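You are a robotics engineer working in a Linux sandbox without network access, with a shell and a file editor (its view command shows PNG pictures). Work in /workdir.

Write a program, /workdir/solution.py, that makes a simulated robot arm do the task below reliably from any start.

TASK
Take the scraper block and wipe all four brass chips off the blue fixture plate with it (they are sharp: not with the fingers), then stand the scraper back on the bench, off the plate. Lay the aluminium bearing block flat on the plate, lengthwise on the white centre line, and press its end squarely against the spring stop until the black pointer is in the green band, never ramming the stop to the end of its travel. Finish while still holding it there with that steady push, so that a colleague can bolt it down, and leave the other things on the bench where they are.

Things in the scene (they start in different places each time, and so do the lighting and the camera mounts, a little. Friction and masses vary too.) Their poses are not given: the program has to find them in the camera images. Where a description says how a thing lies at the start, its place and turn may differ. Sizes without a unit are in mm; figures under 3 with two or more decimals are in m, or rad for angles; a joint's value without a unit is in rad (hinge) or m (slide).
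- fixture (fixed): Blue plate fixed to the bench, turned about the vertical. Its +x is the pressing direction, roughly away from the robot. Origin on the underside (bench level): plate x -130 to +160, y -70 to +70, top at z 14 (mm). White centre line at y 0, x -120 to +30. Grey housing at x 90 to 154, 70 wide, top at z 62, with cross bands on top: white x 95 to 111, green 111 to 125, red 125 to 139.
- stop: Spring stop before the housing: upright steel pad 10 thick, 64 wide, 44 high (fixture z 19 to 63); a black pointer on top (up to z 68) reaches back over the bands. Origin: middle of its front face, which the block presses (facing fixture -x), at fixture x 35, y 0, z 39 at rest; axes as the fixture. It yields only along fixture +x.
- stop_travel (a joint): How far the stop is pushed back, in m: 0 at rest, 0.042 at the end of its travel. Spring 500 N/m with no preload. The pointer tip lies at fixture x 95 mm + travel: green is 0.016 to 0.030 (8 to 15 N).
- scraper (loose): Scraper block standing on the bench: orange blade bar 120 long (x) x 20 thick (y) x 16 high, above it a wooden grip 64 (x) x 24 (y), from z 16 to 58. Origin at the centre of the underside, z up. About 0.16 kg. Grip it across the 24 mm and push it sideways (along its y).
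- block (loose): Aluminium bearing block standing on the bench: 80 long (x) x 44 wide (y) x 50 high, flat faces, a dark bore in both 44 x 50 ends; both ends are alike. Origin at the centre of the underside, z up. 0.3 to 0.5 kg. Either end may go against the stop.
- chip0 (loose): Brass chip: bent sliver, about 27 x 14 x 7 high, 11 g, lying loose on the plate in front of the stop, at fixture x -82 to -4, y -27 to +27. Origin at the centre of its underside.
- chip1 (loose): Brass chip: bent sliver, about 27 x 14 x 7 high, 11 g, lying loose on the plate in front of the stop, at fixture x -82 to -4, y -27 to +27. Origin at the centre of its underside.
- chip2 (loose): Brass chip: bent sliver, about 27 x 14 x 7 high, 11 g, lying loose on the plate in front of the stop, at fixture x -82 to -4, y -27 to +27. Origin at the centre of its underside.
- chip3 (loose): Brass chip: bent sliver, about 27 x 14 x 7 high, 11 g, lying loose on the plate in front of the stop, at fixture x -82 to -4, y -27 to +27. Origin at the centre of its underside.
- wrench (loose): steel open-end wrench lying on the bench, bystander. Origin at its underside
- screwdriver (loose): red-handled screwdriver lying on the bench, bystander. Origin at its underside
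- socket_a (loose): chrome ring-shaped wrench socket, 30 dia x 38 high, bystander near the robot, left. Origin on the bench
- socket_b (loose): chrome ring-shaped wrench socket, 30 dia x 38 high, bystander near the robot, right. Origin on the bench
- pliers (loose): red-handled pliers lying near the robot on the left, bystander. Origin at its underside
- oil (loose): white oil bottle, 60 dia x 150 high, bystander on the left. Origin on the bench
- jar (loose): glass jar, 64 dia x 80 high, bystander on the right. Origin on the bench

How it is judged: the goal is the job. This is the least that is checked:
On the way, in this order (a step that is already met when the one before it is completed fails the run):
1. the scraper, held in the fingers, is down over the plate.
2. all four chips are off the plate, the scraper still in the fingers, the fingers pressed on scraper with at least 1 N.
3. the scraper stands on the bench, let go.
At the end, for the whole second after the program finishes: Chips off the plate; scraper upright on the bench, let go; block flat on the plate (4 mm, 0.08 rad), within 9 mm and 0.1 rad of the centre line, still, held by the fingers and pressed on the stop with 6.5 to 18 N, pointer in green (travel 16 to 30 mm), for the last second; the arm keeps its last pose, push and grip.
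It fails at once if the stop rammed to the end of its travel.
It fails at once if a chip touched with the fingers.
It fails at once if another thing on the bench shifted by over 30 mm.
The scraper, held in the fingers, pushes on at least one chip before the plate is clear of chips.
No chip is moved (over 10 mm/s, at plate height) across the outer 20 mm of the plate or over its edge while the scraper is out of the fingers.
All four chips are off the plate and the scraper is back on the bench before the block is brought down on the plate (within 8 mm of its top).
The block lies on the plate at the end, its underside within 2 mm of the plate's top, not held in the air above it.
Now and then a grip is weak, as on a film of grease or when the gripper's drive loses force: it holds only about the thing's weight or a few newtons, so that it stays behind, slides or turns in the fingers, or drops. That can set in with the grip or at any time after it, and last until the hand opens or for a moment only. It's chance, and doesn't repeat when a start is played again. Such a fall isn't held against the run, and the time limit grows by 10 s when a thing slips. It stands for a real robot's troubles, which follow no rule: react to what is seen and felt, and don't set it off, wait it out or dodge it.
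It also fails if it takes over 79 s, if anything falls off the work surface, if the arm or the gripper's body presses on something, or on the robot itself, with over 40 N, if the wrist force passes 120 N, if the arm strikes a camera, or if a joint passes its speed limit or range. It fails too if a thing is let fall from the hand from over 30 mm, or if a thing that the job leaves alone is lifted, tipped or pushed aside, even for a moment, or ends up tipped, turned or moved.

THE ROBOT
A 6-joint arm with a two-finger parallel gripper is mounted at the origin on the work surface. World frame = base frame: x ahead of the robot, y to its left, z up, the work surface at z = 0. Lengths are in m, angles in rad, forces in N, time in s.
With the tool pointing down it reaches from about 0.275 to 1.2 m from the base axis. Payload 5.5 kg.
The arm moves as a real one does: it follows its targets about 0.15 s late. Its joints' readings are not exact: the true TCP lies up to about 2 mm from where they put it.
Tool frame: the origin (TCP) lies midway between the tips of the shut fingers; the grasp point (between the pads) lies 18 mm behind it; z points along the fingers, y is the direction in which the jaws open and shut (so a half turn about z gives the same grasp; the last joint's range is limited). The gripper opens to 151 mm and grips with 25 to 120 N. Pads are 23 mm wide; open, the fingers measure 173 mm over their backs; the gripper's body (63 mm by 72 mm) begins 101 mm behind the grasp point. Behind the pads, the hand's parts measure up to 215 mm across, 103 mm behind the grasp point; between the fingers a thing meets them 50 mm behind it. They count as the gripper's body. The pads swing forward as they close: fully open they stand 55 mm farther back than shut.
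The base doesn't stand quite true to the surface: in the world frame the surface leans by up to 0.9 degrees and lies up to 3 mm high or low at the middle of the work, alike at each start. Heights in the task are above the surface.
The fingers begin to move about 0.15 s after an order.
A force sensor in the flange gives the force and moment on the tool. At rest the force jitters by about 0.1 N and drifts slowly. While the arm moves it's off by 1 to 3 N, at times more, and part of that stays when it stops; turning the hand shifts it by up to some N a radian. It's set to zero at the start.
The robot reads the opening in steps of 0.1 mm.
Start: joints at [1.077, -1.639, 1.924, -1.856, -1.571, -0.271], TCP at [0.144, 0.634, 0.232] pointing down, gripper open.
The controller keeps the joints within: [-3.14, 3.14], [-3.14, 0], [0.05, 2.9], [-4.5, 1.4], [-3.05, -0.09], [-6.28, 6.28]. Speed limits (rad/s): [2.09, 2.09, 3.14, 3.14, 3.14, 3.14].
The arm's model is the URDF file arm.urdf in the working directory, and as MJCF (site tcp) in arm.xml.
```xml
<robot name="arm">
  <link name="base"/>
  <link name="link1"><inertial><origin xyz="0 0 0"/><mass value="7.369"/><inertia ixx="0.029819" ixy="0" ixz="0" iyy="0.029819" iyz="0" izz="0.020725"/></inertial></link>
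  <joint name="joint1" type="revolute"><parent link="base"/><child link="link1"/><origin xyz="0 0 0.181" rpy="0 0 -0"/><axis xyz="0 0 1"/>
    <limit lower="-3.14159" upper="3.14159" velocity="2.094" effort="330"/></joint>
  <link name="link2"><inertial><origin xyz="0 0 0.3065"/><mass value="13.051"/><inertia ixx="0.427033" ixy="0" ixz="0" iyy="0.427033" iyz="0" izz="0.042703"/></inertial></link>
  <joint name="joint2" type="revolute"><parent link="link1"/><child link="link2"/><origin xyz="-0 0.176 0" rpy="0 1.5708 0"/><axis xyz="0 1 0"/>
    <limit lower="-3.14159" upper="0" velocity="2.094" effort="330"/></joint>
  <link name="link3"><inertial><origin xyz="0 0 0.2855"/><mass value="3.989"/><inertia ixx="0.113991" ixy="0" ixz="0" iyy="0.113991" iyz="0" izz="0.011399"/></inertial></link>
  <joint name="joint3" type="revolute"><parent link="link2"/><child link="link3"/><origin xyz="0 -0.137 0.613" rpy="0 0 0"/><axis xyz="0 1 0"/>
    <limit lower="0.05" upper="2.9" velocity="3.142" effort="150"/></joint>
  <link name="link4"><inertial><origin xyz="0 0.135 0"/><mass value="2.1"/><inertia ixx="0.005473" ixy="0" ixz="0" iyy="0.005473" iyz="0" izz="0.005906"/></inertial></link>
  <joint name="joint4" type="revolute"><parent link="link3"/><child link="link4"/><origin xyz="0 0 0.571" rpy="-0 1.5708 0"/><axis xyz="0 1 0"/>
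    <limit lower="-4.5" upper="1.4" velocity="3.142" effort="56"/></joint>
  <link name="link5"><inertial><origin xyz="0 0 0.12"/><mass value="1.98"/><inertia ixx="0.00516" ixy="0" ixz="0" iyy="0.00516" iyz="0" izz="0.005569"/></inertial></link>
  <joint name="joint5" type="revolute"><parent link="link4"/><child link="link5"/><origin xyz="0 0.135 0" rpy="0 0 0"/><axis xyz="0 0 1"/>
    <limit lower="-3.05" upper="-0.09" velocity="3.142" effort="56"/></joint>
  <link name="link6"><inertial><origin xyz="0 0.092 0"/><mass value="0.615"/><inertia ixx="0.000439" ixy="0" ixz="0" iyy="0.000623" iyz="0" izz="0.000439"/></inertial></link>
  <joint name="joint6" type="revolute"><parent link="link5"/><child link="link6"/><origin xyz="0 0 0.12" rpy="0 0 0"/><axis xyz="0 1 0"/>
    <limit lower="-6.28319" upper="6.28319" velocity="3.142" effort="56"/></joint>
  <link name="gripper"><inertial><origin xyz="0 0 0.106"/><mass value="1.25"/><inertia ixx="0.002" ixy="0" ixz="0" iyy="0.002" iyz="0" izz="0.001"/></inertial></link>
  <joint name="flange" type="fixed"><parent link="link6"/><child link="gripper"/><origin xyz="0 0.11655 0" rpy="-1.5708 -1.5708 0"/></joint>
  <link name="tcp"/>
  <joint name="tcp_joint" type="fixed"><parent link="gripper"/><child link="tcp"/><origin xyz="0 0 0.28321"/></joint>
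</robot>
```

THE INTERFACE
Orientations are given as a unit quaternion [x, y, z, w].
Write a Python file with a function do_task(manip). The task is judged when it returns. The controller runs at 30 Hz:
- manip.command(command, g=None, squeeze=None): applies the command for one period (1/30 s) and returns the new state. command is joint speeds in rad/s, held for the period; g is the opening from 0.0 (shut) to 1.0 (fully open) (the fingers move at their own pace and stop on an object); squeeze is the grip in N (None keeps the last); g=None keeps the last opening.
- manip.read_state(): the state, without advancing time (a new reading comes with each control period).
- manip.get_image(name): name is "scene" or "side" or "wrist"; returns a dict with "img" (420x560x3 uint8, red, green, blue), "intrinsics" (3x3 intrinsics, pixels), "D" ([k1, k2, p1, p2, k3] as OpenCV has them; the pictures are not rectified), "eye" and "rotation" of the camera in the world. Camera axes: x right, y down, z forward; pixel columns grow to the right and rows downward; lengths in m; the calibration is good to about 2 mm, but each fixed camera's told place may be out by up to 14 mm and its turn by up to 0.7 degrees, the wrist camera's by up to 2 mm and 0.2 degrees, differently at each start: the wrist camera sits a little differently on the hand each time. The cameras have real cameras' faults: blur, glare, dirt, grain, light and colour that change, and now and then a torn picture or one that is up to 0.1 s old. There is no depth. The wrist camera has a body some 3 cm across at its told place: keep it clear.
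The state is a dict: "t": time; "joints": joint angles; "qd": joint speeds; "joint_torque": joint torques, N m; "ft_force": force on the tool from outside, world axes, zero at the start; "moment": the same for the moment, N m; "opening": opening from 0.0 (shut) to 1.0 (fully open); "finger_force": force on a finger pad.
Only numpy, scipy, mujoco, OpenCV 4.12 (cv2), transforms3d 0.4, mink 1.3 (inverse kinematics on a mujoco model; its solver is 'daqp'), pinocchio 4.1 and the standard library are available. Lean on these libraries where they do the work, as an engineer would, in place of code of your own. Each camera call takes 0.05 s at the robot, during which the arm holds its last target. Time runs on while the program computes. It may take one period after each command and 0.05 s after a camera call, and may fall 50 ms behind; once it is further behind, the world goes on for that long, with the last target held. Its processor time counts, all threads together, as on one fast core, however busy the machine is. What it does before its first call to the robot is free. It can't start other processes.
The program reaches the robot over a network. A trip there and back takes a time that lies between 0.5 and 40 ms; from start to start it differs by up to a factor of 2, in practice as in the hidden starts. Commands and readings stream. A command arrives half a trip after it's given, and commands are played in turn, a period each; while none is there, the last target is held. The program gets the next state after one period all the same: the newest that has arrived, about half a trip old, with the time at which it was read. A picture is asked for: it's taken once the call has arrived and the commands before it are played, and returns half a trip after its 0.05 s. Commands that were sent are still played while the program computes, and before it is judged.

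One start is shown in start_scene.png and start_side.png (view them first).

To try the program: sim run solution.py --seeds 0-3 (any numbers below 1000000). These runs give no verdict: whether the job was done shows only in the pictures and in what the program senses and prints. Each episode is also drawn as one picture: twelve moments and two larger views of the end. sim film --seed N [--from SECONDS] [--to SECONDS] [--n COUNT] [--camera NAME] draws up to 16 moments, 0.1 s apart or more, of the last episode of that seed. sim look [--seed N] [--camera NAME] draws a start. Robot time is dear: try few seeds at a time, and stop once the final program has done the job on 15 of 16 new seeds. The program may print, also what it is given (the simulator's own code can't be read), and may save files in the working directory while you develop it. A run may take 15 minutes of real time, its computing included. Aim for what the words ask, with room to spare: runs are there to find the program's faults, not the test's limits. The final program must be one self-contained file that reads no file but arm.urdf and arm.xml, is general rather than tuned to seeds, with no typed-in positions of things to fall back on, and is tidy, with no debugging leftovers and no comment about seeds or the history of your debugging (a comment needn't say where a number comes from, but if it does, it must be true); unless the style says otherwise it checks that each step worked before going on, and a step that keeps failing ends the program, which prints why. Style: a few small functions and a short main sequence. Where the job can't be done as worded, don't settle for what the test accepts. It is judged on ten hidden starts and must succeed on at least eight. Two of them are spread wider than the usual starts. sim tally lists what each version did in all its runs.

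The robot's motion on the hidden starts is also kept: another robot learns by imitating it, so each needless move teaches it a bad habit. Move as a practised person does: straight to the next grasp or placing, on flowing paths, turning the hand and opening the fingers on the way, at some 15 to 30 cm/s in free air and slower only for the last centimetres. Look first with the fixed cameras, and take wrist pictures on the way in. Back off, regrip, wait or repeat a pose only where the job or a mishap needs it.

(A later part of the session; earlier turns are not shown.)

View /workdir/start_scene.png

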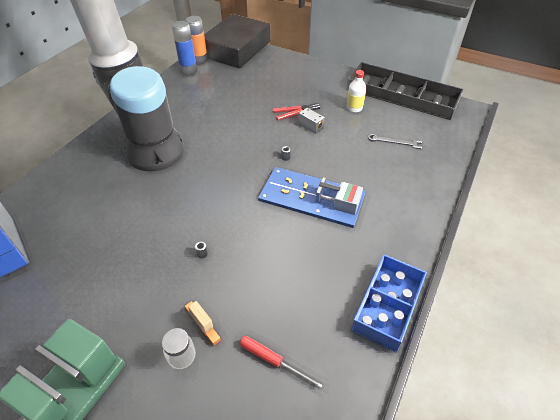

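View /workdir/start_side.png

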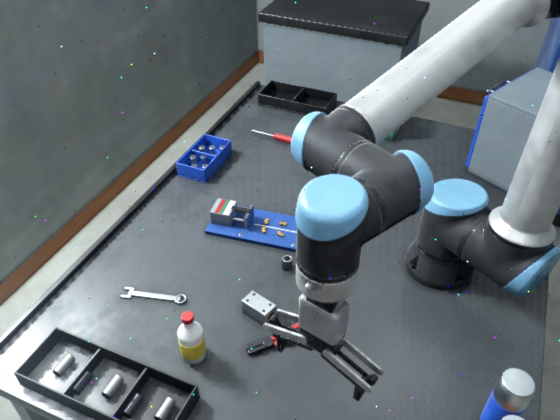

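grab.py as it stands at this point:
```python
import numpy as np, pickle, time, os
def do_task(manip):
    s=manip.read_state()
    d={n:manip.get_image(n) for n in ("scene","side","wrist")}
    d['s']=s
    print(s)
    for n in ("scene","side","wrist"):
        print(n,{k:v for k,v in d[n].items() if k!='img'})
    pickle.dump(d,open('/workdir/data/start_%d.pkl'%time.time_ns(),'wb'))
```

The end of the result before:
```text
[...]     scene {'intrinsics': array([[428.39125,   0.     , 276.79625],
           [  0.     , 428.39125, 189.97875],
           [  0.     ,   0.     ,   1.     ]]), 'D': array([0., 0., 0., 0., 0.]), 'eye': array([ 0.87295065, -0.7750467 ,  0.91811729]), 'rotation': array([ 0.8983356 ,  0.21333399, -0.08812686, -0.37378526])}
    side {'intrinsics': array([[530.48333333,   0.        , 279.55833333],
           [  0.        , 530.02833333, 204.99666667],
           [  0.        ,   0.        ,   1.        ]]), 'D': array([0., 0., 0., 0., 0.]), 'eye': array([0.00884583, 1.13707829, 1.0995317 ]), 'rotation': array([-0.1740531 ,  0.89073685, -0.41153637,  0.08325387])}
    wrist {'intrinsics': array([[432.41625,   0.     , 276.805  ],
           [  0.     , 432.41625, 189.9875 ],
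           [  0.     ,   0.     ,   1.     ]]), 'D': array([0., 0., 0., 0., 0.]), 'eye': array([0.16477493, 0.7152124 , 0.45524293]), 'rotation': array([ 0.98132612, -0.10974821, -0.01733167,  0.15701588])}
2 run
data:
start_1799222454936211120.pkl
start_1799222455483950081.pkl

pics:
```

```bash
cd /workdir; sed -i '/print/d; /for n in ("scene","side","wrist"):$/d' grab.py; rm data/*; sim run grab.py --seeds 0-15 | tail -3; ls pics data; cat > mont.py <<'E'
import pickle,glob,cv2,numpy as np
fs=sorted(glob.glob('data/start_*.pkl'))
D=[pickle.load(open(f,'rb')) for f in fs]
for n in('scene','side','wrist'):
  for k in range(2):
    im=[d[n]['img'][:,:,::-1] for d in D[k*8:k*8+9]]
    im+= [im[0]*0]*(9-len(im))
    cv2.imwrite(f'pics/m_{n}{k}.png',np.vstack([np.hstack(im[i*3:i*3+3]) for i in range(3)]))
E
python mont.py
```

View /workdir/pics/m_scene0.png

View /workdir/pics/m_side0.png

View /workdir/pics/m_wrist0.png

View /workdir/pics/m_scene1.png

```text
seed 15: ran (1.47 s)
  peaks (forces smoothed over 0.04 s; joint_speed as a share of its limit): {'wrist_N': 0.05, 'joint_speed': 0.0}
16 run
data:
start_1799222471882958743.pkl
start_1799222471933393352.pkl
start_1799222475375075628.pkl
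start_1799222475436678225.pkl
start_1799222478783002784.pkl
start_1799222479012036373.pkl
start_1799222481931029272.pkl
start_1799222482384753968.pkl
start_1799222485658025300.pkl
start_1799222485702720655.pkl
start_1799222488793008987.pkl
start_1799222489269941450.pkl
start_1799222492132826896.pkl
start_1799222492454879676.pkl
start_1799222495074368965.pkl
start_1799222495487197084.pkl

pics:
```

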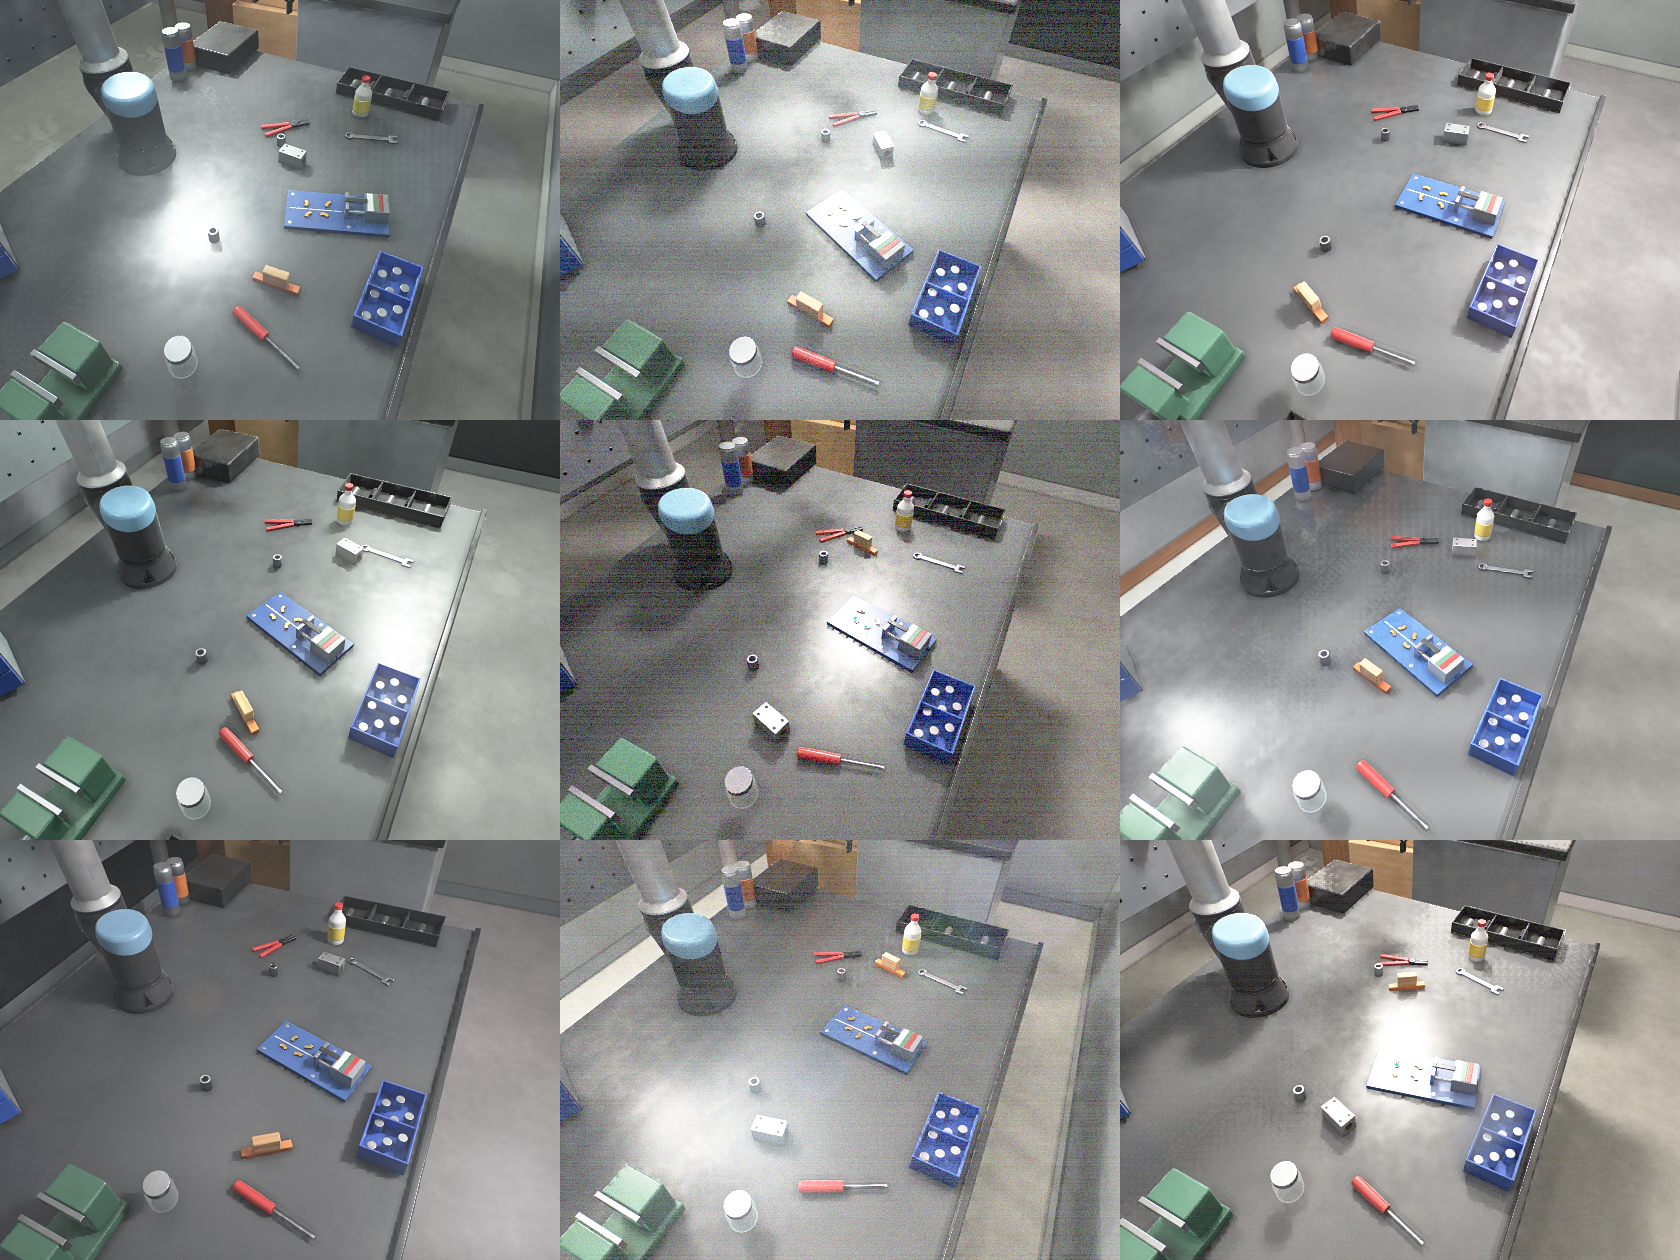

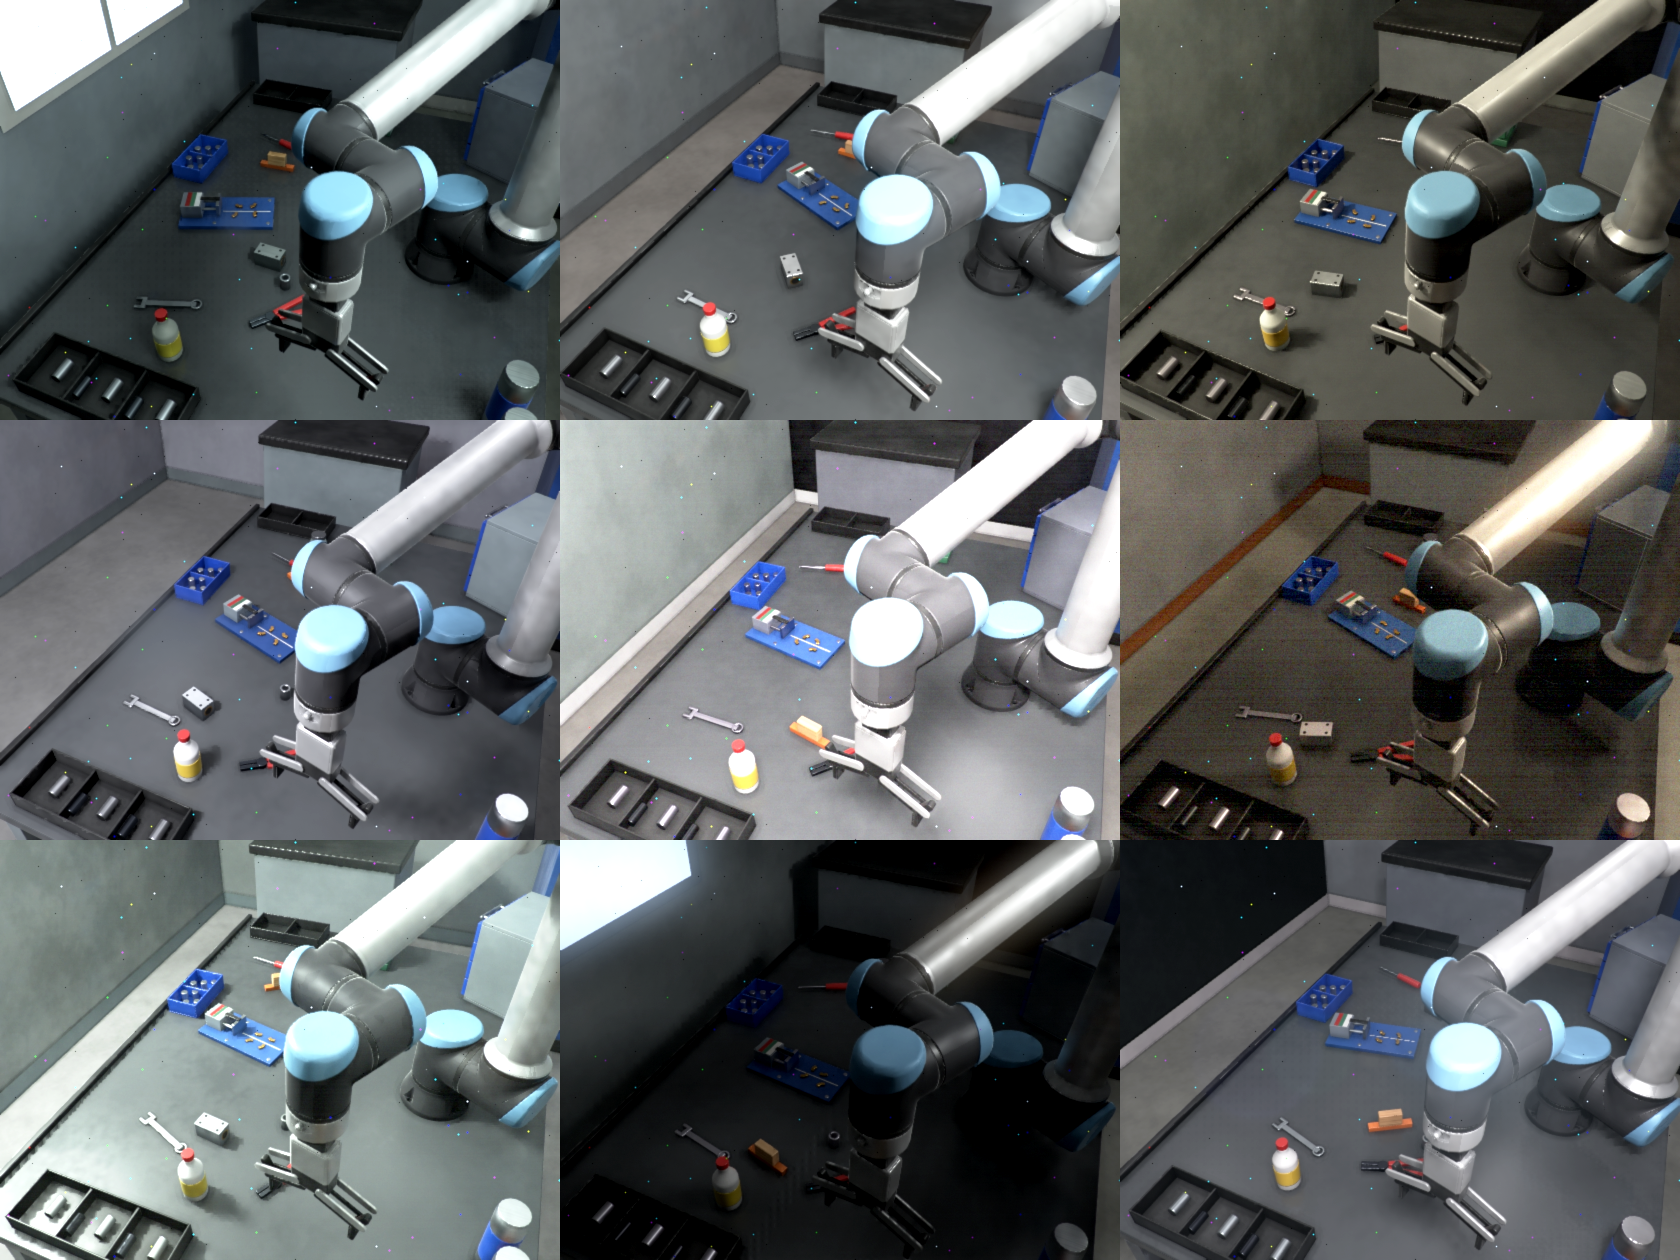

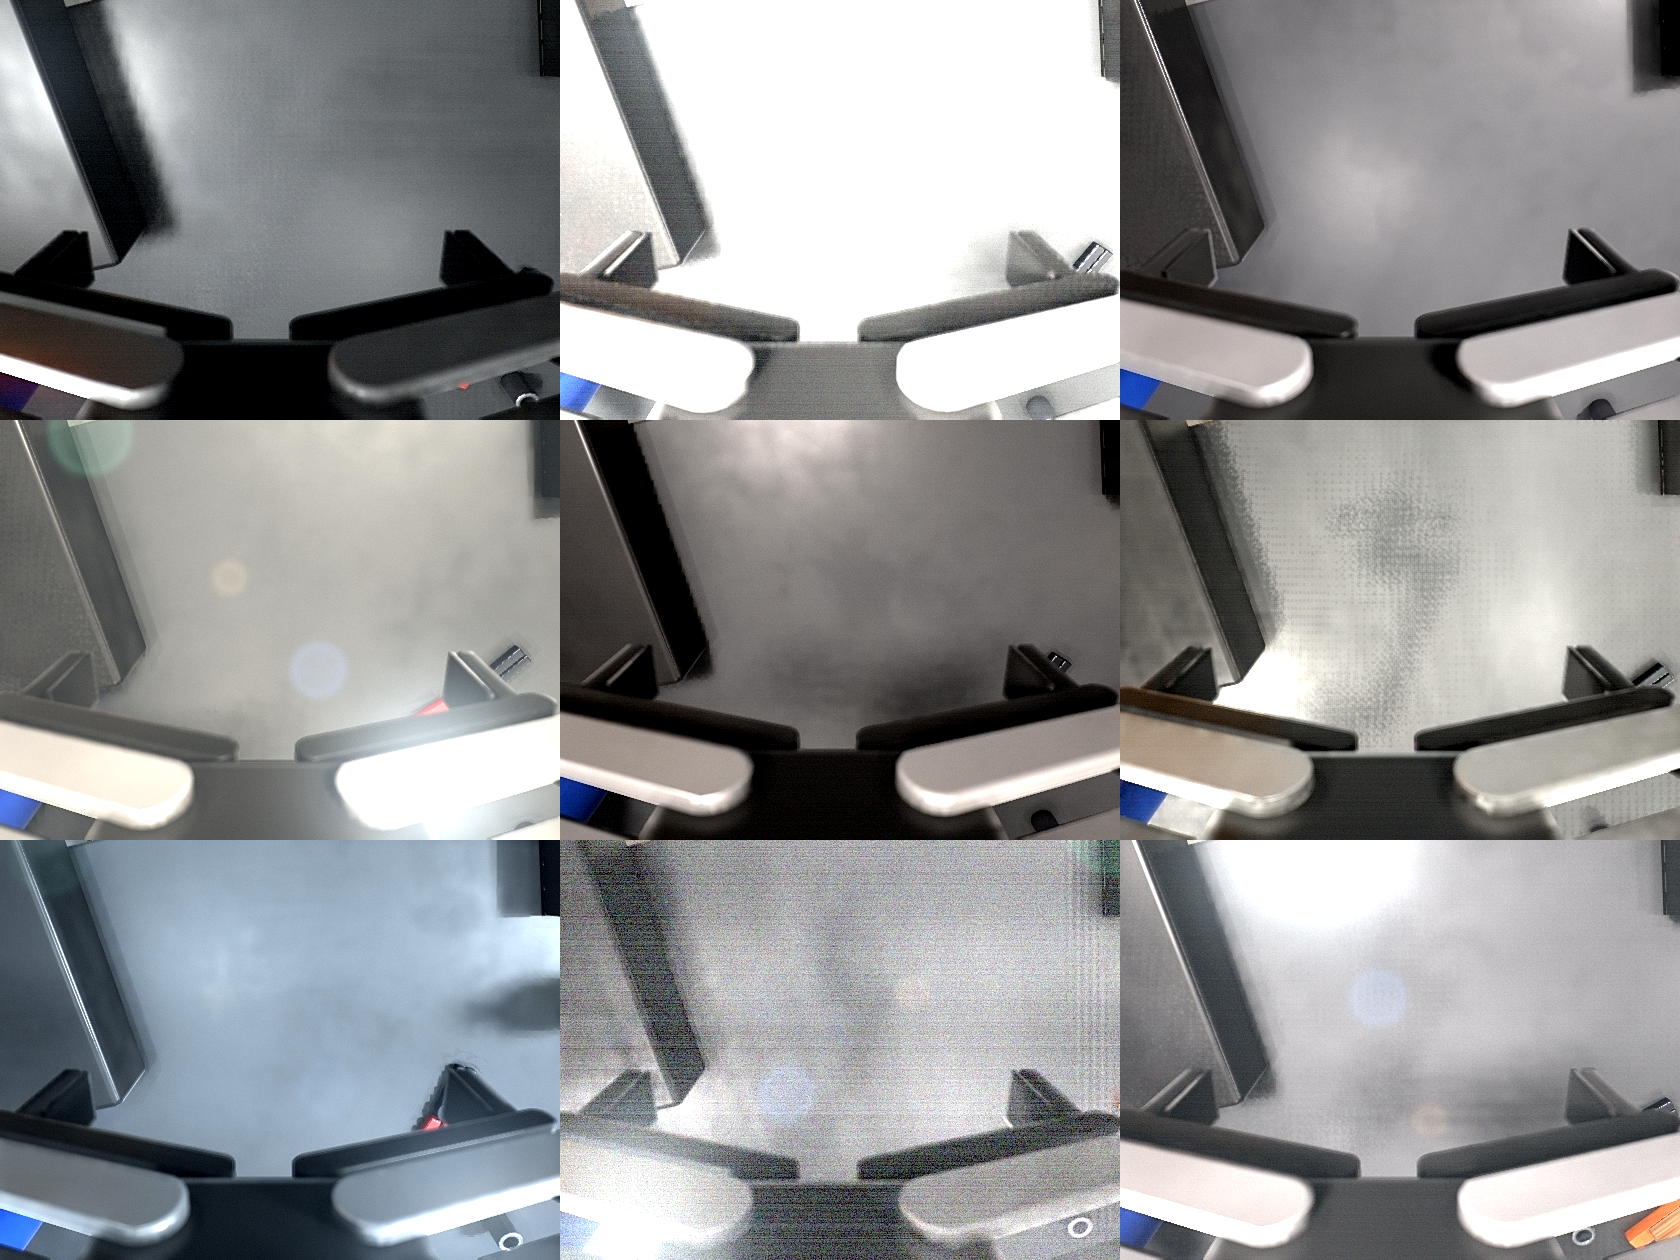

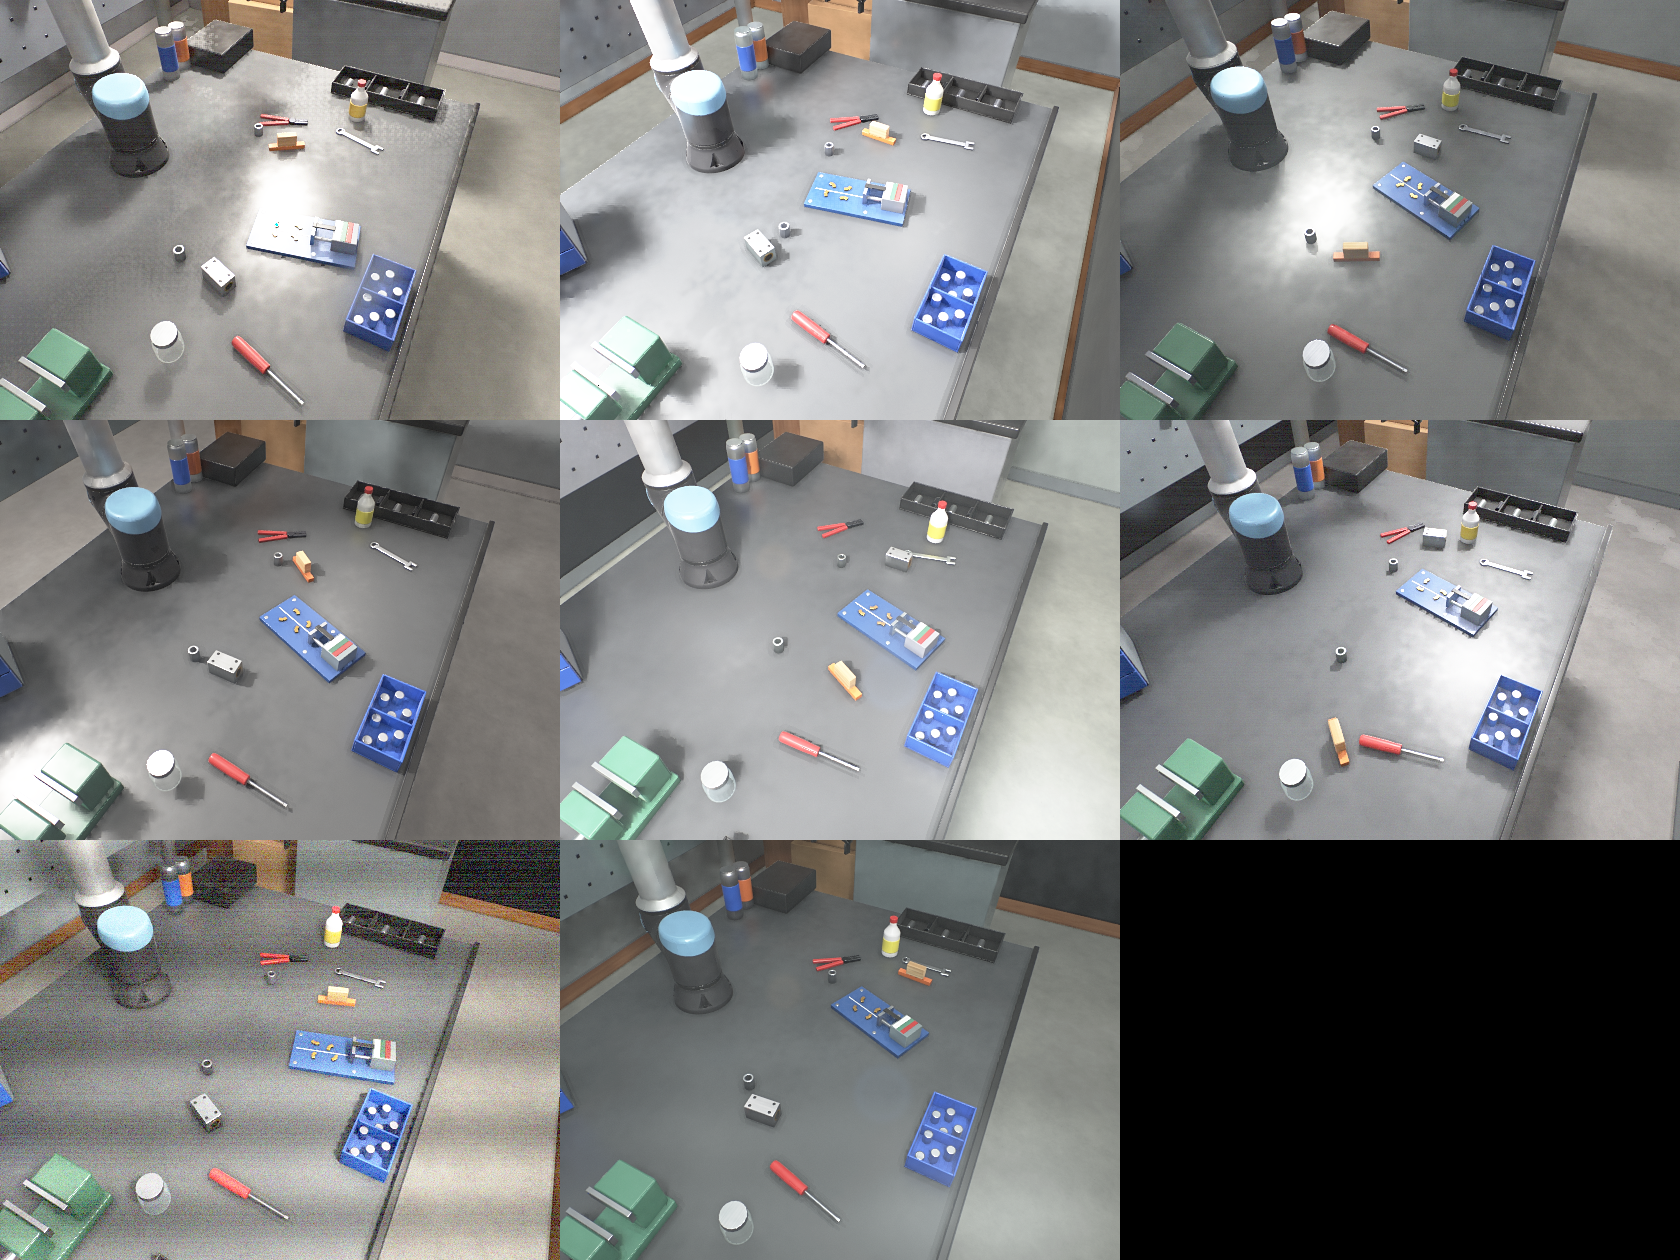

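```bash
cd /workdir; cat > util.py <<'E'
import pickle,glob,cv2,numpy as np
from scipy.spatial.transform import Rotation as Rot
def starts(): return [pickle.load(open(f,'rb')) for f in sorted(glob.glob('data/start_*.pkl'))]
def proj(c,P):
    R=Rot.from_quat(c['rotation']).as_matrix(); q=(P-c['eye'])@R
    K=c['intrinsics']; return np.stack([K[0,0]*q[...,0]/q[...,2]+K[0,2],K[1,1]*q[...,1]/q[...,2]+K[1,2]],-1)
def top(c,x0,x1,y0,y1,z,res):
    X,Y=np.meshgrid(np.arange(x0,x1,res),np.arange(y1,y0,-res))
    uv=proj(c,np.stack([X,Y,X*0+z],-1)).astype(np.float32)
    return cv2.remap(c['img'],uv[...,0],uv[...,1],cv2.INTER_CUBIC)
def grid(im,n):
    im=list(im)+[im[0]*0]*((-len(im))%n)
    return np.vstack([np.hstack(im[i:i+n]) for i in range(0,len(im),n)])
E
python - <<'E'
from util import *
D=starts()
ims=[]
for d in D[:8]:
    t=top(d['scene'],0.1,1.1,-.7,.7,0.01,.002).copy()
    for x in np.arange(.2,1.1,.2): cv2.line(t,(int((x-.1)/.002),0),(int((x-.1)/.002),700),(0,255,0),1)
    for y in np.arange(-.6,.7,.2): cv2.line(t,(0,int((.7-y)/.002)),(500,int((.7-y)/.002)),(0,255,0),1)
    ims.append(t)
cv2.imwrite('pics/t.png',grid(ims,4)[:,:,::-1])
print([ (d['scene']['D'].any(),d['wrist']['D'].any()) for d in D])
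import mujoco
m=mujoco.MjModel.from_xml_path('arm.xml');dd=mujoco.MjData(m)
for d in D[:4]:
    dd.qpos[:]=d['s']['joints'];mujoco.mj_kinematics(m,dd)
    R=dd.site_xmat[0].reshape(3,3);p=dd.site_xpos[0]
    print(p,R.round(3));print(R.T@(d['wrist']['eye']-p), (R.T@Rot.from_quat(d['wrist']['rotation']).as_matrix()).round(4))
E
```

View /workdir/pics/t.png

```text
[(np.False_, np.False_), (np.False_, np.False_), (np.False_, np.False_), (np.False_, np.False_), (np.False_, np.False_), (np.False_, np.False_), (np.False_, np.False_), (np.False_, np.False_), (np.False_, np.False_), (np.False_, np.False_), (np.False_, np.False_), (np.False_, np.False_), (np.False_, np.False_), (np.False_, np.False_), (np.False_, np.False_), (np.False_, np.False_)]
[0.14363334 0.6339484  0.23200829] [[ 0.221  0.975  0.   ]
 [ 0.975 -0.221 -0.   ]
 [-0.     0.    -1.   ]]
[ 0.08392599  0.00266425 -0.22323494] [[ 1.000e-04 -9.501e-01 -3.120e-01]
 [ 1.000e+00 -0.000e+00  5.000e-04]
 [-4.000e-04 -3.120e-01  9.501e-01]]
[0.14363418 0.63394128 0.23200563] [[ 0.221  0.975  0.   ]
 [ 0.975 -0.221 -0.   ]
 [-0.     0.    -1.   ]]
[ 0.08393072  0.00266228 -0.22323701] [[ 1.000e-04 -9.501e-01 -3.120e-01]
 [ 1.000e+00 -0.000e+00  5.000e-04]
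 [-4.000e-04 -3.120e-01  9.501e-01]]
[0.14362904 0.63394952 0.2320096 ] [[ 0.221  0.975 -0.   ]
 [ 0.975 -0.221 -0.   ]
 [-0.    -0.    -1.   ]]
[ 0.08392544  0.00266735 -0.22323323] [[ 1.000e-04 -9.501e-01 -3.120e-01]
 [ 1.000e+00 -0.000e+00  5.000e-04]
 [-5.000e-04 -3.120e-01  9.501e-01]]
[0.14362881 0.6339448  0.23200518] [[ 0.221  0.975  0.   ]
 [ 0.975 -0.221 -0.   ]
 [-0.     0.    -1.   ]]
[ 0.08392702  0.00266886 -0.2232402 ] [[ 1.000e-04 -9.501e-01 -3.120e-01]
 [ 1.000e+00 -0.000e+00  5.000e-04]
 [-4.000e-04 -3.120e-01  9.501e-01]]
```

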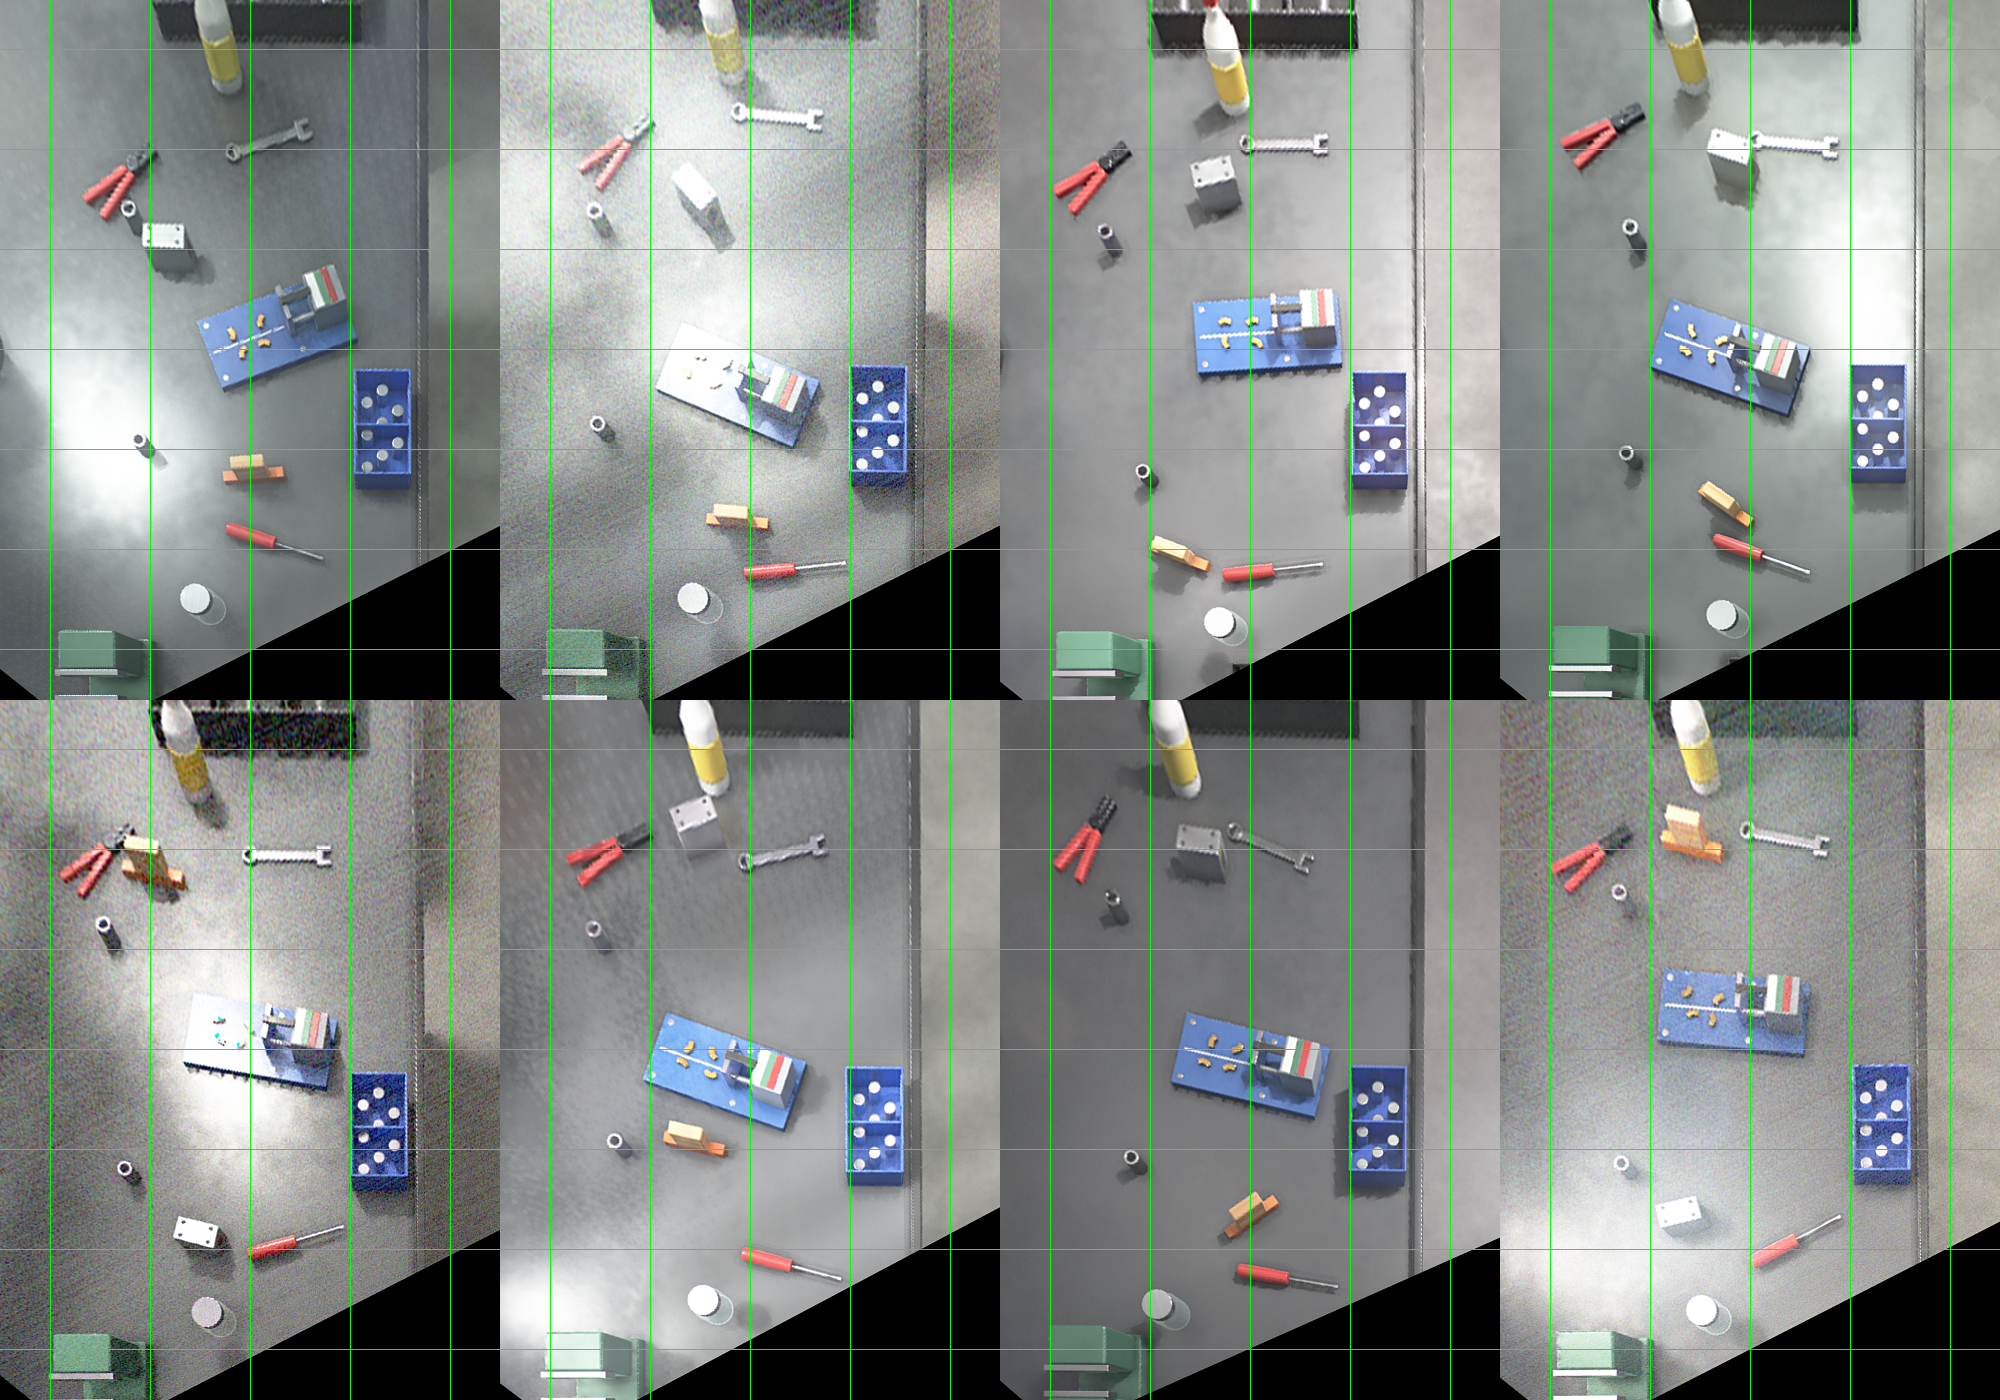

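```bash
cd /workdir; cat > per.py <<'E'
import itertools, cv2, numpy as np
from scipy.spatial.transform import Rotation
cv2.setNumThreads(1)
def pose(x,y,z,yaw):
    T=np.eye(4); c,s=np.cos(yaw),np.sin(yaw); T[:2,:2]=[[c,-s],[s,c]]; T[:3,3]=x,y,z; return T
class Shape:
    def __init__(s,boxes,lines=(),step=6):
        s.boxes=np.array(boxes,float).reshape(-1,3,2)/1000
        segs=[np.array(l,float)/1000 for l in lines]
        for b in s.boxes:
            for a,c in itertools.combinations(itertools.product(*b),2):
                if np.count_nonzero(np.subtract(a,c))==1: segs.append(np.array([a,c]))
        P,T=[],[]
        for a,c in segs:
            L=np.linalg.norm(c-a); n=max(1,round(L*1000/step))
            P+=[a+(c-a)*(i+.5)/n for i in range(n)]; T+=[(c-a)/L]*n
        s.P,s.T=np.array(P),np.array(T)
    def visible(s,eye):
        d=eye-s.P+1e-9
        box=s.boxes+[3e-4,-3e-4]
        t=(box[None]-s.P[:,None,:,None])/d[:,None,:,None]
        near,far=t.min(3).max(2),t.max(3).min(2)
        return ~((near<far)&(far>0)).any(1)
SCR=Shape([(-60,60,-10,10,0,16),(-32,32,-12,12,16,58)])
BLK=Shape([(-40,40,-22,22,0,50)])
FIX=Shape([(-130,160,-70,70,0,14),(90,154,-35,35,14,62),(35,45,-32,32,19,63)],[((x,-35,62),(x,35,62)) for x in (111,125,139)]+[((-120,0,14),(30,0,14))],step=10)
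class View:
    def __init__(s,c):
        s.img=c['img'].astype(np.float32); s.eye=c['eye']; R=Rotation.from_quat(c['rotation']).as_matrix()
        s.M=c['intrinsics']@np.c_[R.T,-R.T@s.eye]
    def px(s,P):
        h=P@s.M[:,:3].T+s.M[:,3]; return h[...,:2]/h[...,2:]
def field(img,sig):
    g=cv2.GaussianBlur(img,(0,0),sig)
    gx,gy=cv2.Sobel(g,-1,1,0),cv2.Sobel(g,-1,0,1)
    one=np.ones((1,3),np.float32)
    xx,yy,xy=(cv2.transform(a,one) for a in (gx*gx,gy*gy,gx*gy))
    e=xx+yy; e=e+6*np.median(e[::4,::4])+300
    return np.dstack([(xx-yy)/e,2*xy/e])
def search(v,sh,lo,hi,yaws,res,k=5):
    pad=int(np.abs(sh.P[:,:2]).max()*1.2/res)+2
    n=((np.array(hi)-lo)/res).astype(int)+1
    F={}
    flat=sh.T[:,2]==0
    for z in np.unique(sh.P[flat,2]):
        r=res/2
        H=v.M@np.array([[r,0,lo[0]-pad*res],[0,r,lo[1]-pad*res],[0,0,z],[0,0,1]])
        im=cv2.warpPerspective(v.img,H,tuple(2*(n+2*pad)),flags=cv2.INTER_LINEAR|cv2.WARP_INVERSE_MAP,borderMode=cv2.BORDER_REPLICATE)
        F[z]=np.ascontiguousarray(cv2.GaussianBlur(field(im,.8),(0,0),.8)[::2,::2])
    S=[]
    mid=(np.array(lo)+hi)/2
    for a in yaws:
        T=pose(*mid,0,a); ok=flat&sh.visible(T[:3,:3].T@(v.eye-T[:3,3]))
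        G={z:f@np.float32([np.cos(2*a),np.sin(2*a)]) for z,f in F.items()}
        acc=np.zeros(n[::-1],np.float32)
        for (i,j),z,t in zip(np.rint(sh.P[ok,:2]@T[:2,:2].T/res).astype(int)+pad,sh.P[ok,2],sh.T[ok]):
            sl=G[z][j:j+n[1],i:i+n[0]]
            if t[0]: acc-=sl
            else: acc+=sl
        S.append(acc/ok.sum())
    S=np.array(S); best=S.max(0); out=[]
    for _ in range(k):
        j,i=np.unravel_index(best.argmax(),best.shape)
        out.append((best[j,i],pose(lo[0]+i*res,lo[1]+j*res,0,yaws[S[:,j,i].argmax()])))
        cv2.circle(best,(int(i),int(j)),int(.02/res),-1,-1)
    return out
def draw(im,v,sh,T,col,s=1):
    ok=sh.visible(T[:3,:3].T@(v.eye-T[:3,3]))
    for p in v.px(sh.P[ok]@T[:3,:3].T+T[:3,3]): cv2.circle(im,tuple(np.rint((p+.5)*s-.5).astype(int).tolist()),0,col,-1)
E
cat > t1.py <<'E'
from per import *; from util import *; import time
ims=[]
for d in starts():
    v=View(d['scene']); im=d['scene']['img'].copy()
    for sh,lo,hi,yaws,col in((FIX,(.4,-.25),(.8,.25),np.arange(-.8,.81,.05),(0,255,0)),(SCR,(.28,-.55),(.8,.55),np.arange(-1.57,1.57,.1),(0,255,255)),(BLK,(.28,-.55),(.8,.55),np.arange(-1.57,1.57,.1),(255,0,255))):
        t=time.time(); r=search(v,sh,lo,hi,yaws,.004); T=r[0][1]
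        print('%.2fs'%(time.time()-t),np.round([a for a,_ in r[:3]],2),T[:2,3].round(3),'%.2f'%np.arctan2(T[1,0],T[0,0]),end=' | ')
        draw(im,v,sh,T,col)
    print(); ims.append(im[60:380,130:450])
cv2.imwrite('pics/t.png',grid(ims,6)[:,:,::-1])
E
python t1.py
```

View /workdir/pics/t.png

```text
0.20s [0.72 0.39 0.39] [0.64  0.034] 0.35 | 0.17s [0.67 0.47 0.46] [ 0.608 -0.25 ] 0.03 | 0.09s [0.65 0.5  0.46] [0.444 0.186] -0.07 | 
0.15s [0.42 0.31 0.31] [ 0.564 -0.066] -0.40 | 0.09s [0.44 0.42 0.41] [ 0.576 -0.342] -0.07 | 0.07s [0.41 0.39 0.34] [0.504 0.282] -0.87 | 
0.14s [0.74 0.43 0.4 ] [0.62  0.034] 0.05 | 0.11s [0.73 0.62 0.54] [ 0.46 -0.41] -0.37 | 0.08s [0.67 0.61 0.59] [0.54 0.31] 0.23 | 
0.17s [0.71 0.49 0.43] [ 0.548 -0.01 ] -0.35 | 0.14s [0.75 0.55 0.53] [ 0.552 -0.31 ] -0.67 | 0.08s [0.64 0.59 0.57] [0.572 0.358] -0.27 | 
0.15s [0.36 0.27 0.25] [0.608 0.022] -0.20 | 0.11s [0.43 0.43 0.42] [ 0.792 -0.11 ] -1.57 | 0.08s [0.51 0.39 0.33] [ 0.508 -0.378] -0.27 | 
0.15s [0.73 0.55 0.45] [ 0.536 -0.038] -0.35 | 0.11s [0.69 0.51 0.5 ] [ 0.488 -0.19 ] -0.27 | 0.08s [0.61 0.61 0.55] [0.504 0.422] 0.33 | 
0.15s [0.74 0.46 0.43] [ 0.588 -0.026] -0.25 | 0.12s [0.76 0.59 0.57] [ 0.604 -0.334] 0.63 | 0.08s [0.7  0.6  0.59] [0.512 0.37 ] -0.17 | 
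0.16s [0.52 0.31 0.29] [0.552 0.078] -0.10 | 0.11s [0.56 0.39 0.38] [0.484 0.41 ] -0.27 | 0.07s [0.45 0.44 0.38] [ 0.472 -0.342] 0.23 | 
0.16s [0.49 0.35 0.3 ] [ 0.596 -0.054] 0.20 | 0.11s [0.52 0.51 0.5 ] [0.396 0.274] 0.63 | 0.08s [0.65 0.5  0.47] [ 0.476 -0.278] -0.27 | 
0.17s [0.68 0.42 0.4 ] [0.516 0.022] 0.20 | 0.12s [0.61 0.53 0.53] [0.464 0.306] -0.07 | 0.08s [0.71 0.61 0.59] [ 0.396 -0.27 ] -0.37 | 
0.15s [0.68 0.45 0.43] [0.564 0.062] -0.30 | 0.11s [0.58 0.48 0.47] [ 0.5  -0.21] 0.43 | 0.07s [0.64 0.56 0.47] [0.508 0.25 ] -0.07 | 
0.15s [0.74 0.56 0.49] [ 0.552 -0.014] -0.40 | 0.11s [0.77 0.51 0.49] [0.424 0.222] -0.67 | 0.08s [0.74 0.6  0.6 ] [ 0.424 -0.234] 0.03 | 
0.16s [0.74 0.46 0.43] [0.624 0.038] -0.25 | 0.10s [0.77 0.57 0.5 ] [ 0.608 -0.19 ] -0.47 | 0.08s [0.71 0.67 0.49] [0.556 0.302] -0.07 | 
0.15s [0.63 0.42 0.35] [0.544 0.154] -0.20 | 0.11s [0.7  0.5  0.49] [ 0.528 -0.398] -0.77 | 0.08s [0.59 0.56 0.54] [0.404 0.406] 0.33 | 
0.15s [0.45 0.28 0.25] [0.672 0.046] 0.30 | 0.11s [0.38 0.38 0.35] [0.584 0.266] 0.33 | 0.08s [0.5  0.33 0.33] [ 0.46  -0.302] -0.47 | 
0.16s [0.75 0.44 0.41] [0.552 0.158] -0.40 | 0.11s [0.69 0.49 0.48] [0.596 0.41 ] -0.07 | 0.07s [0.85 0.69 0.47] [ 0.44  -0.302] 0.03 |
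```

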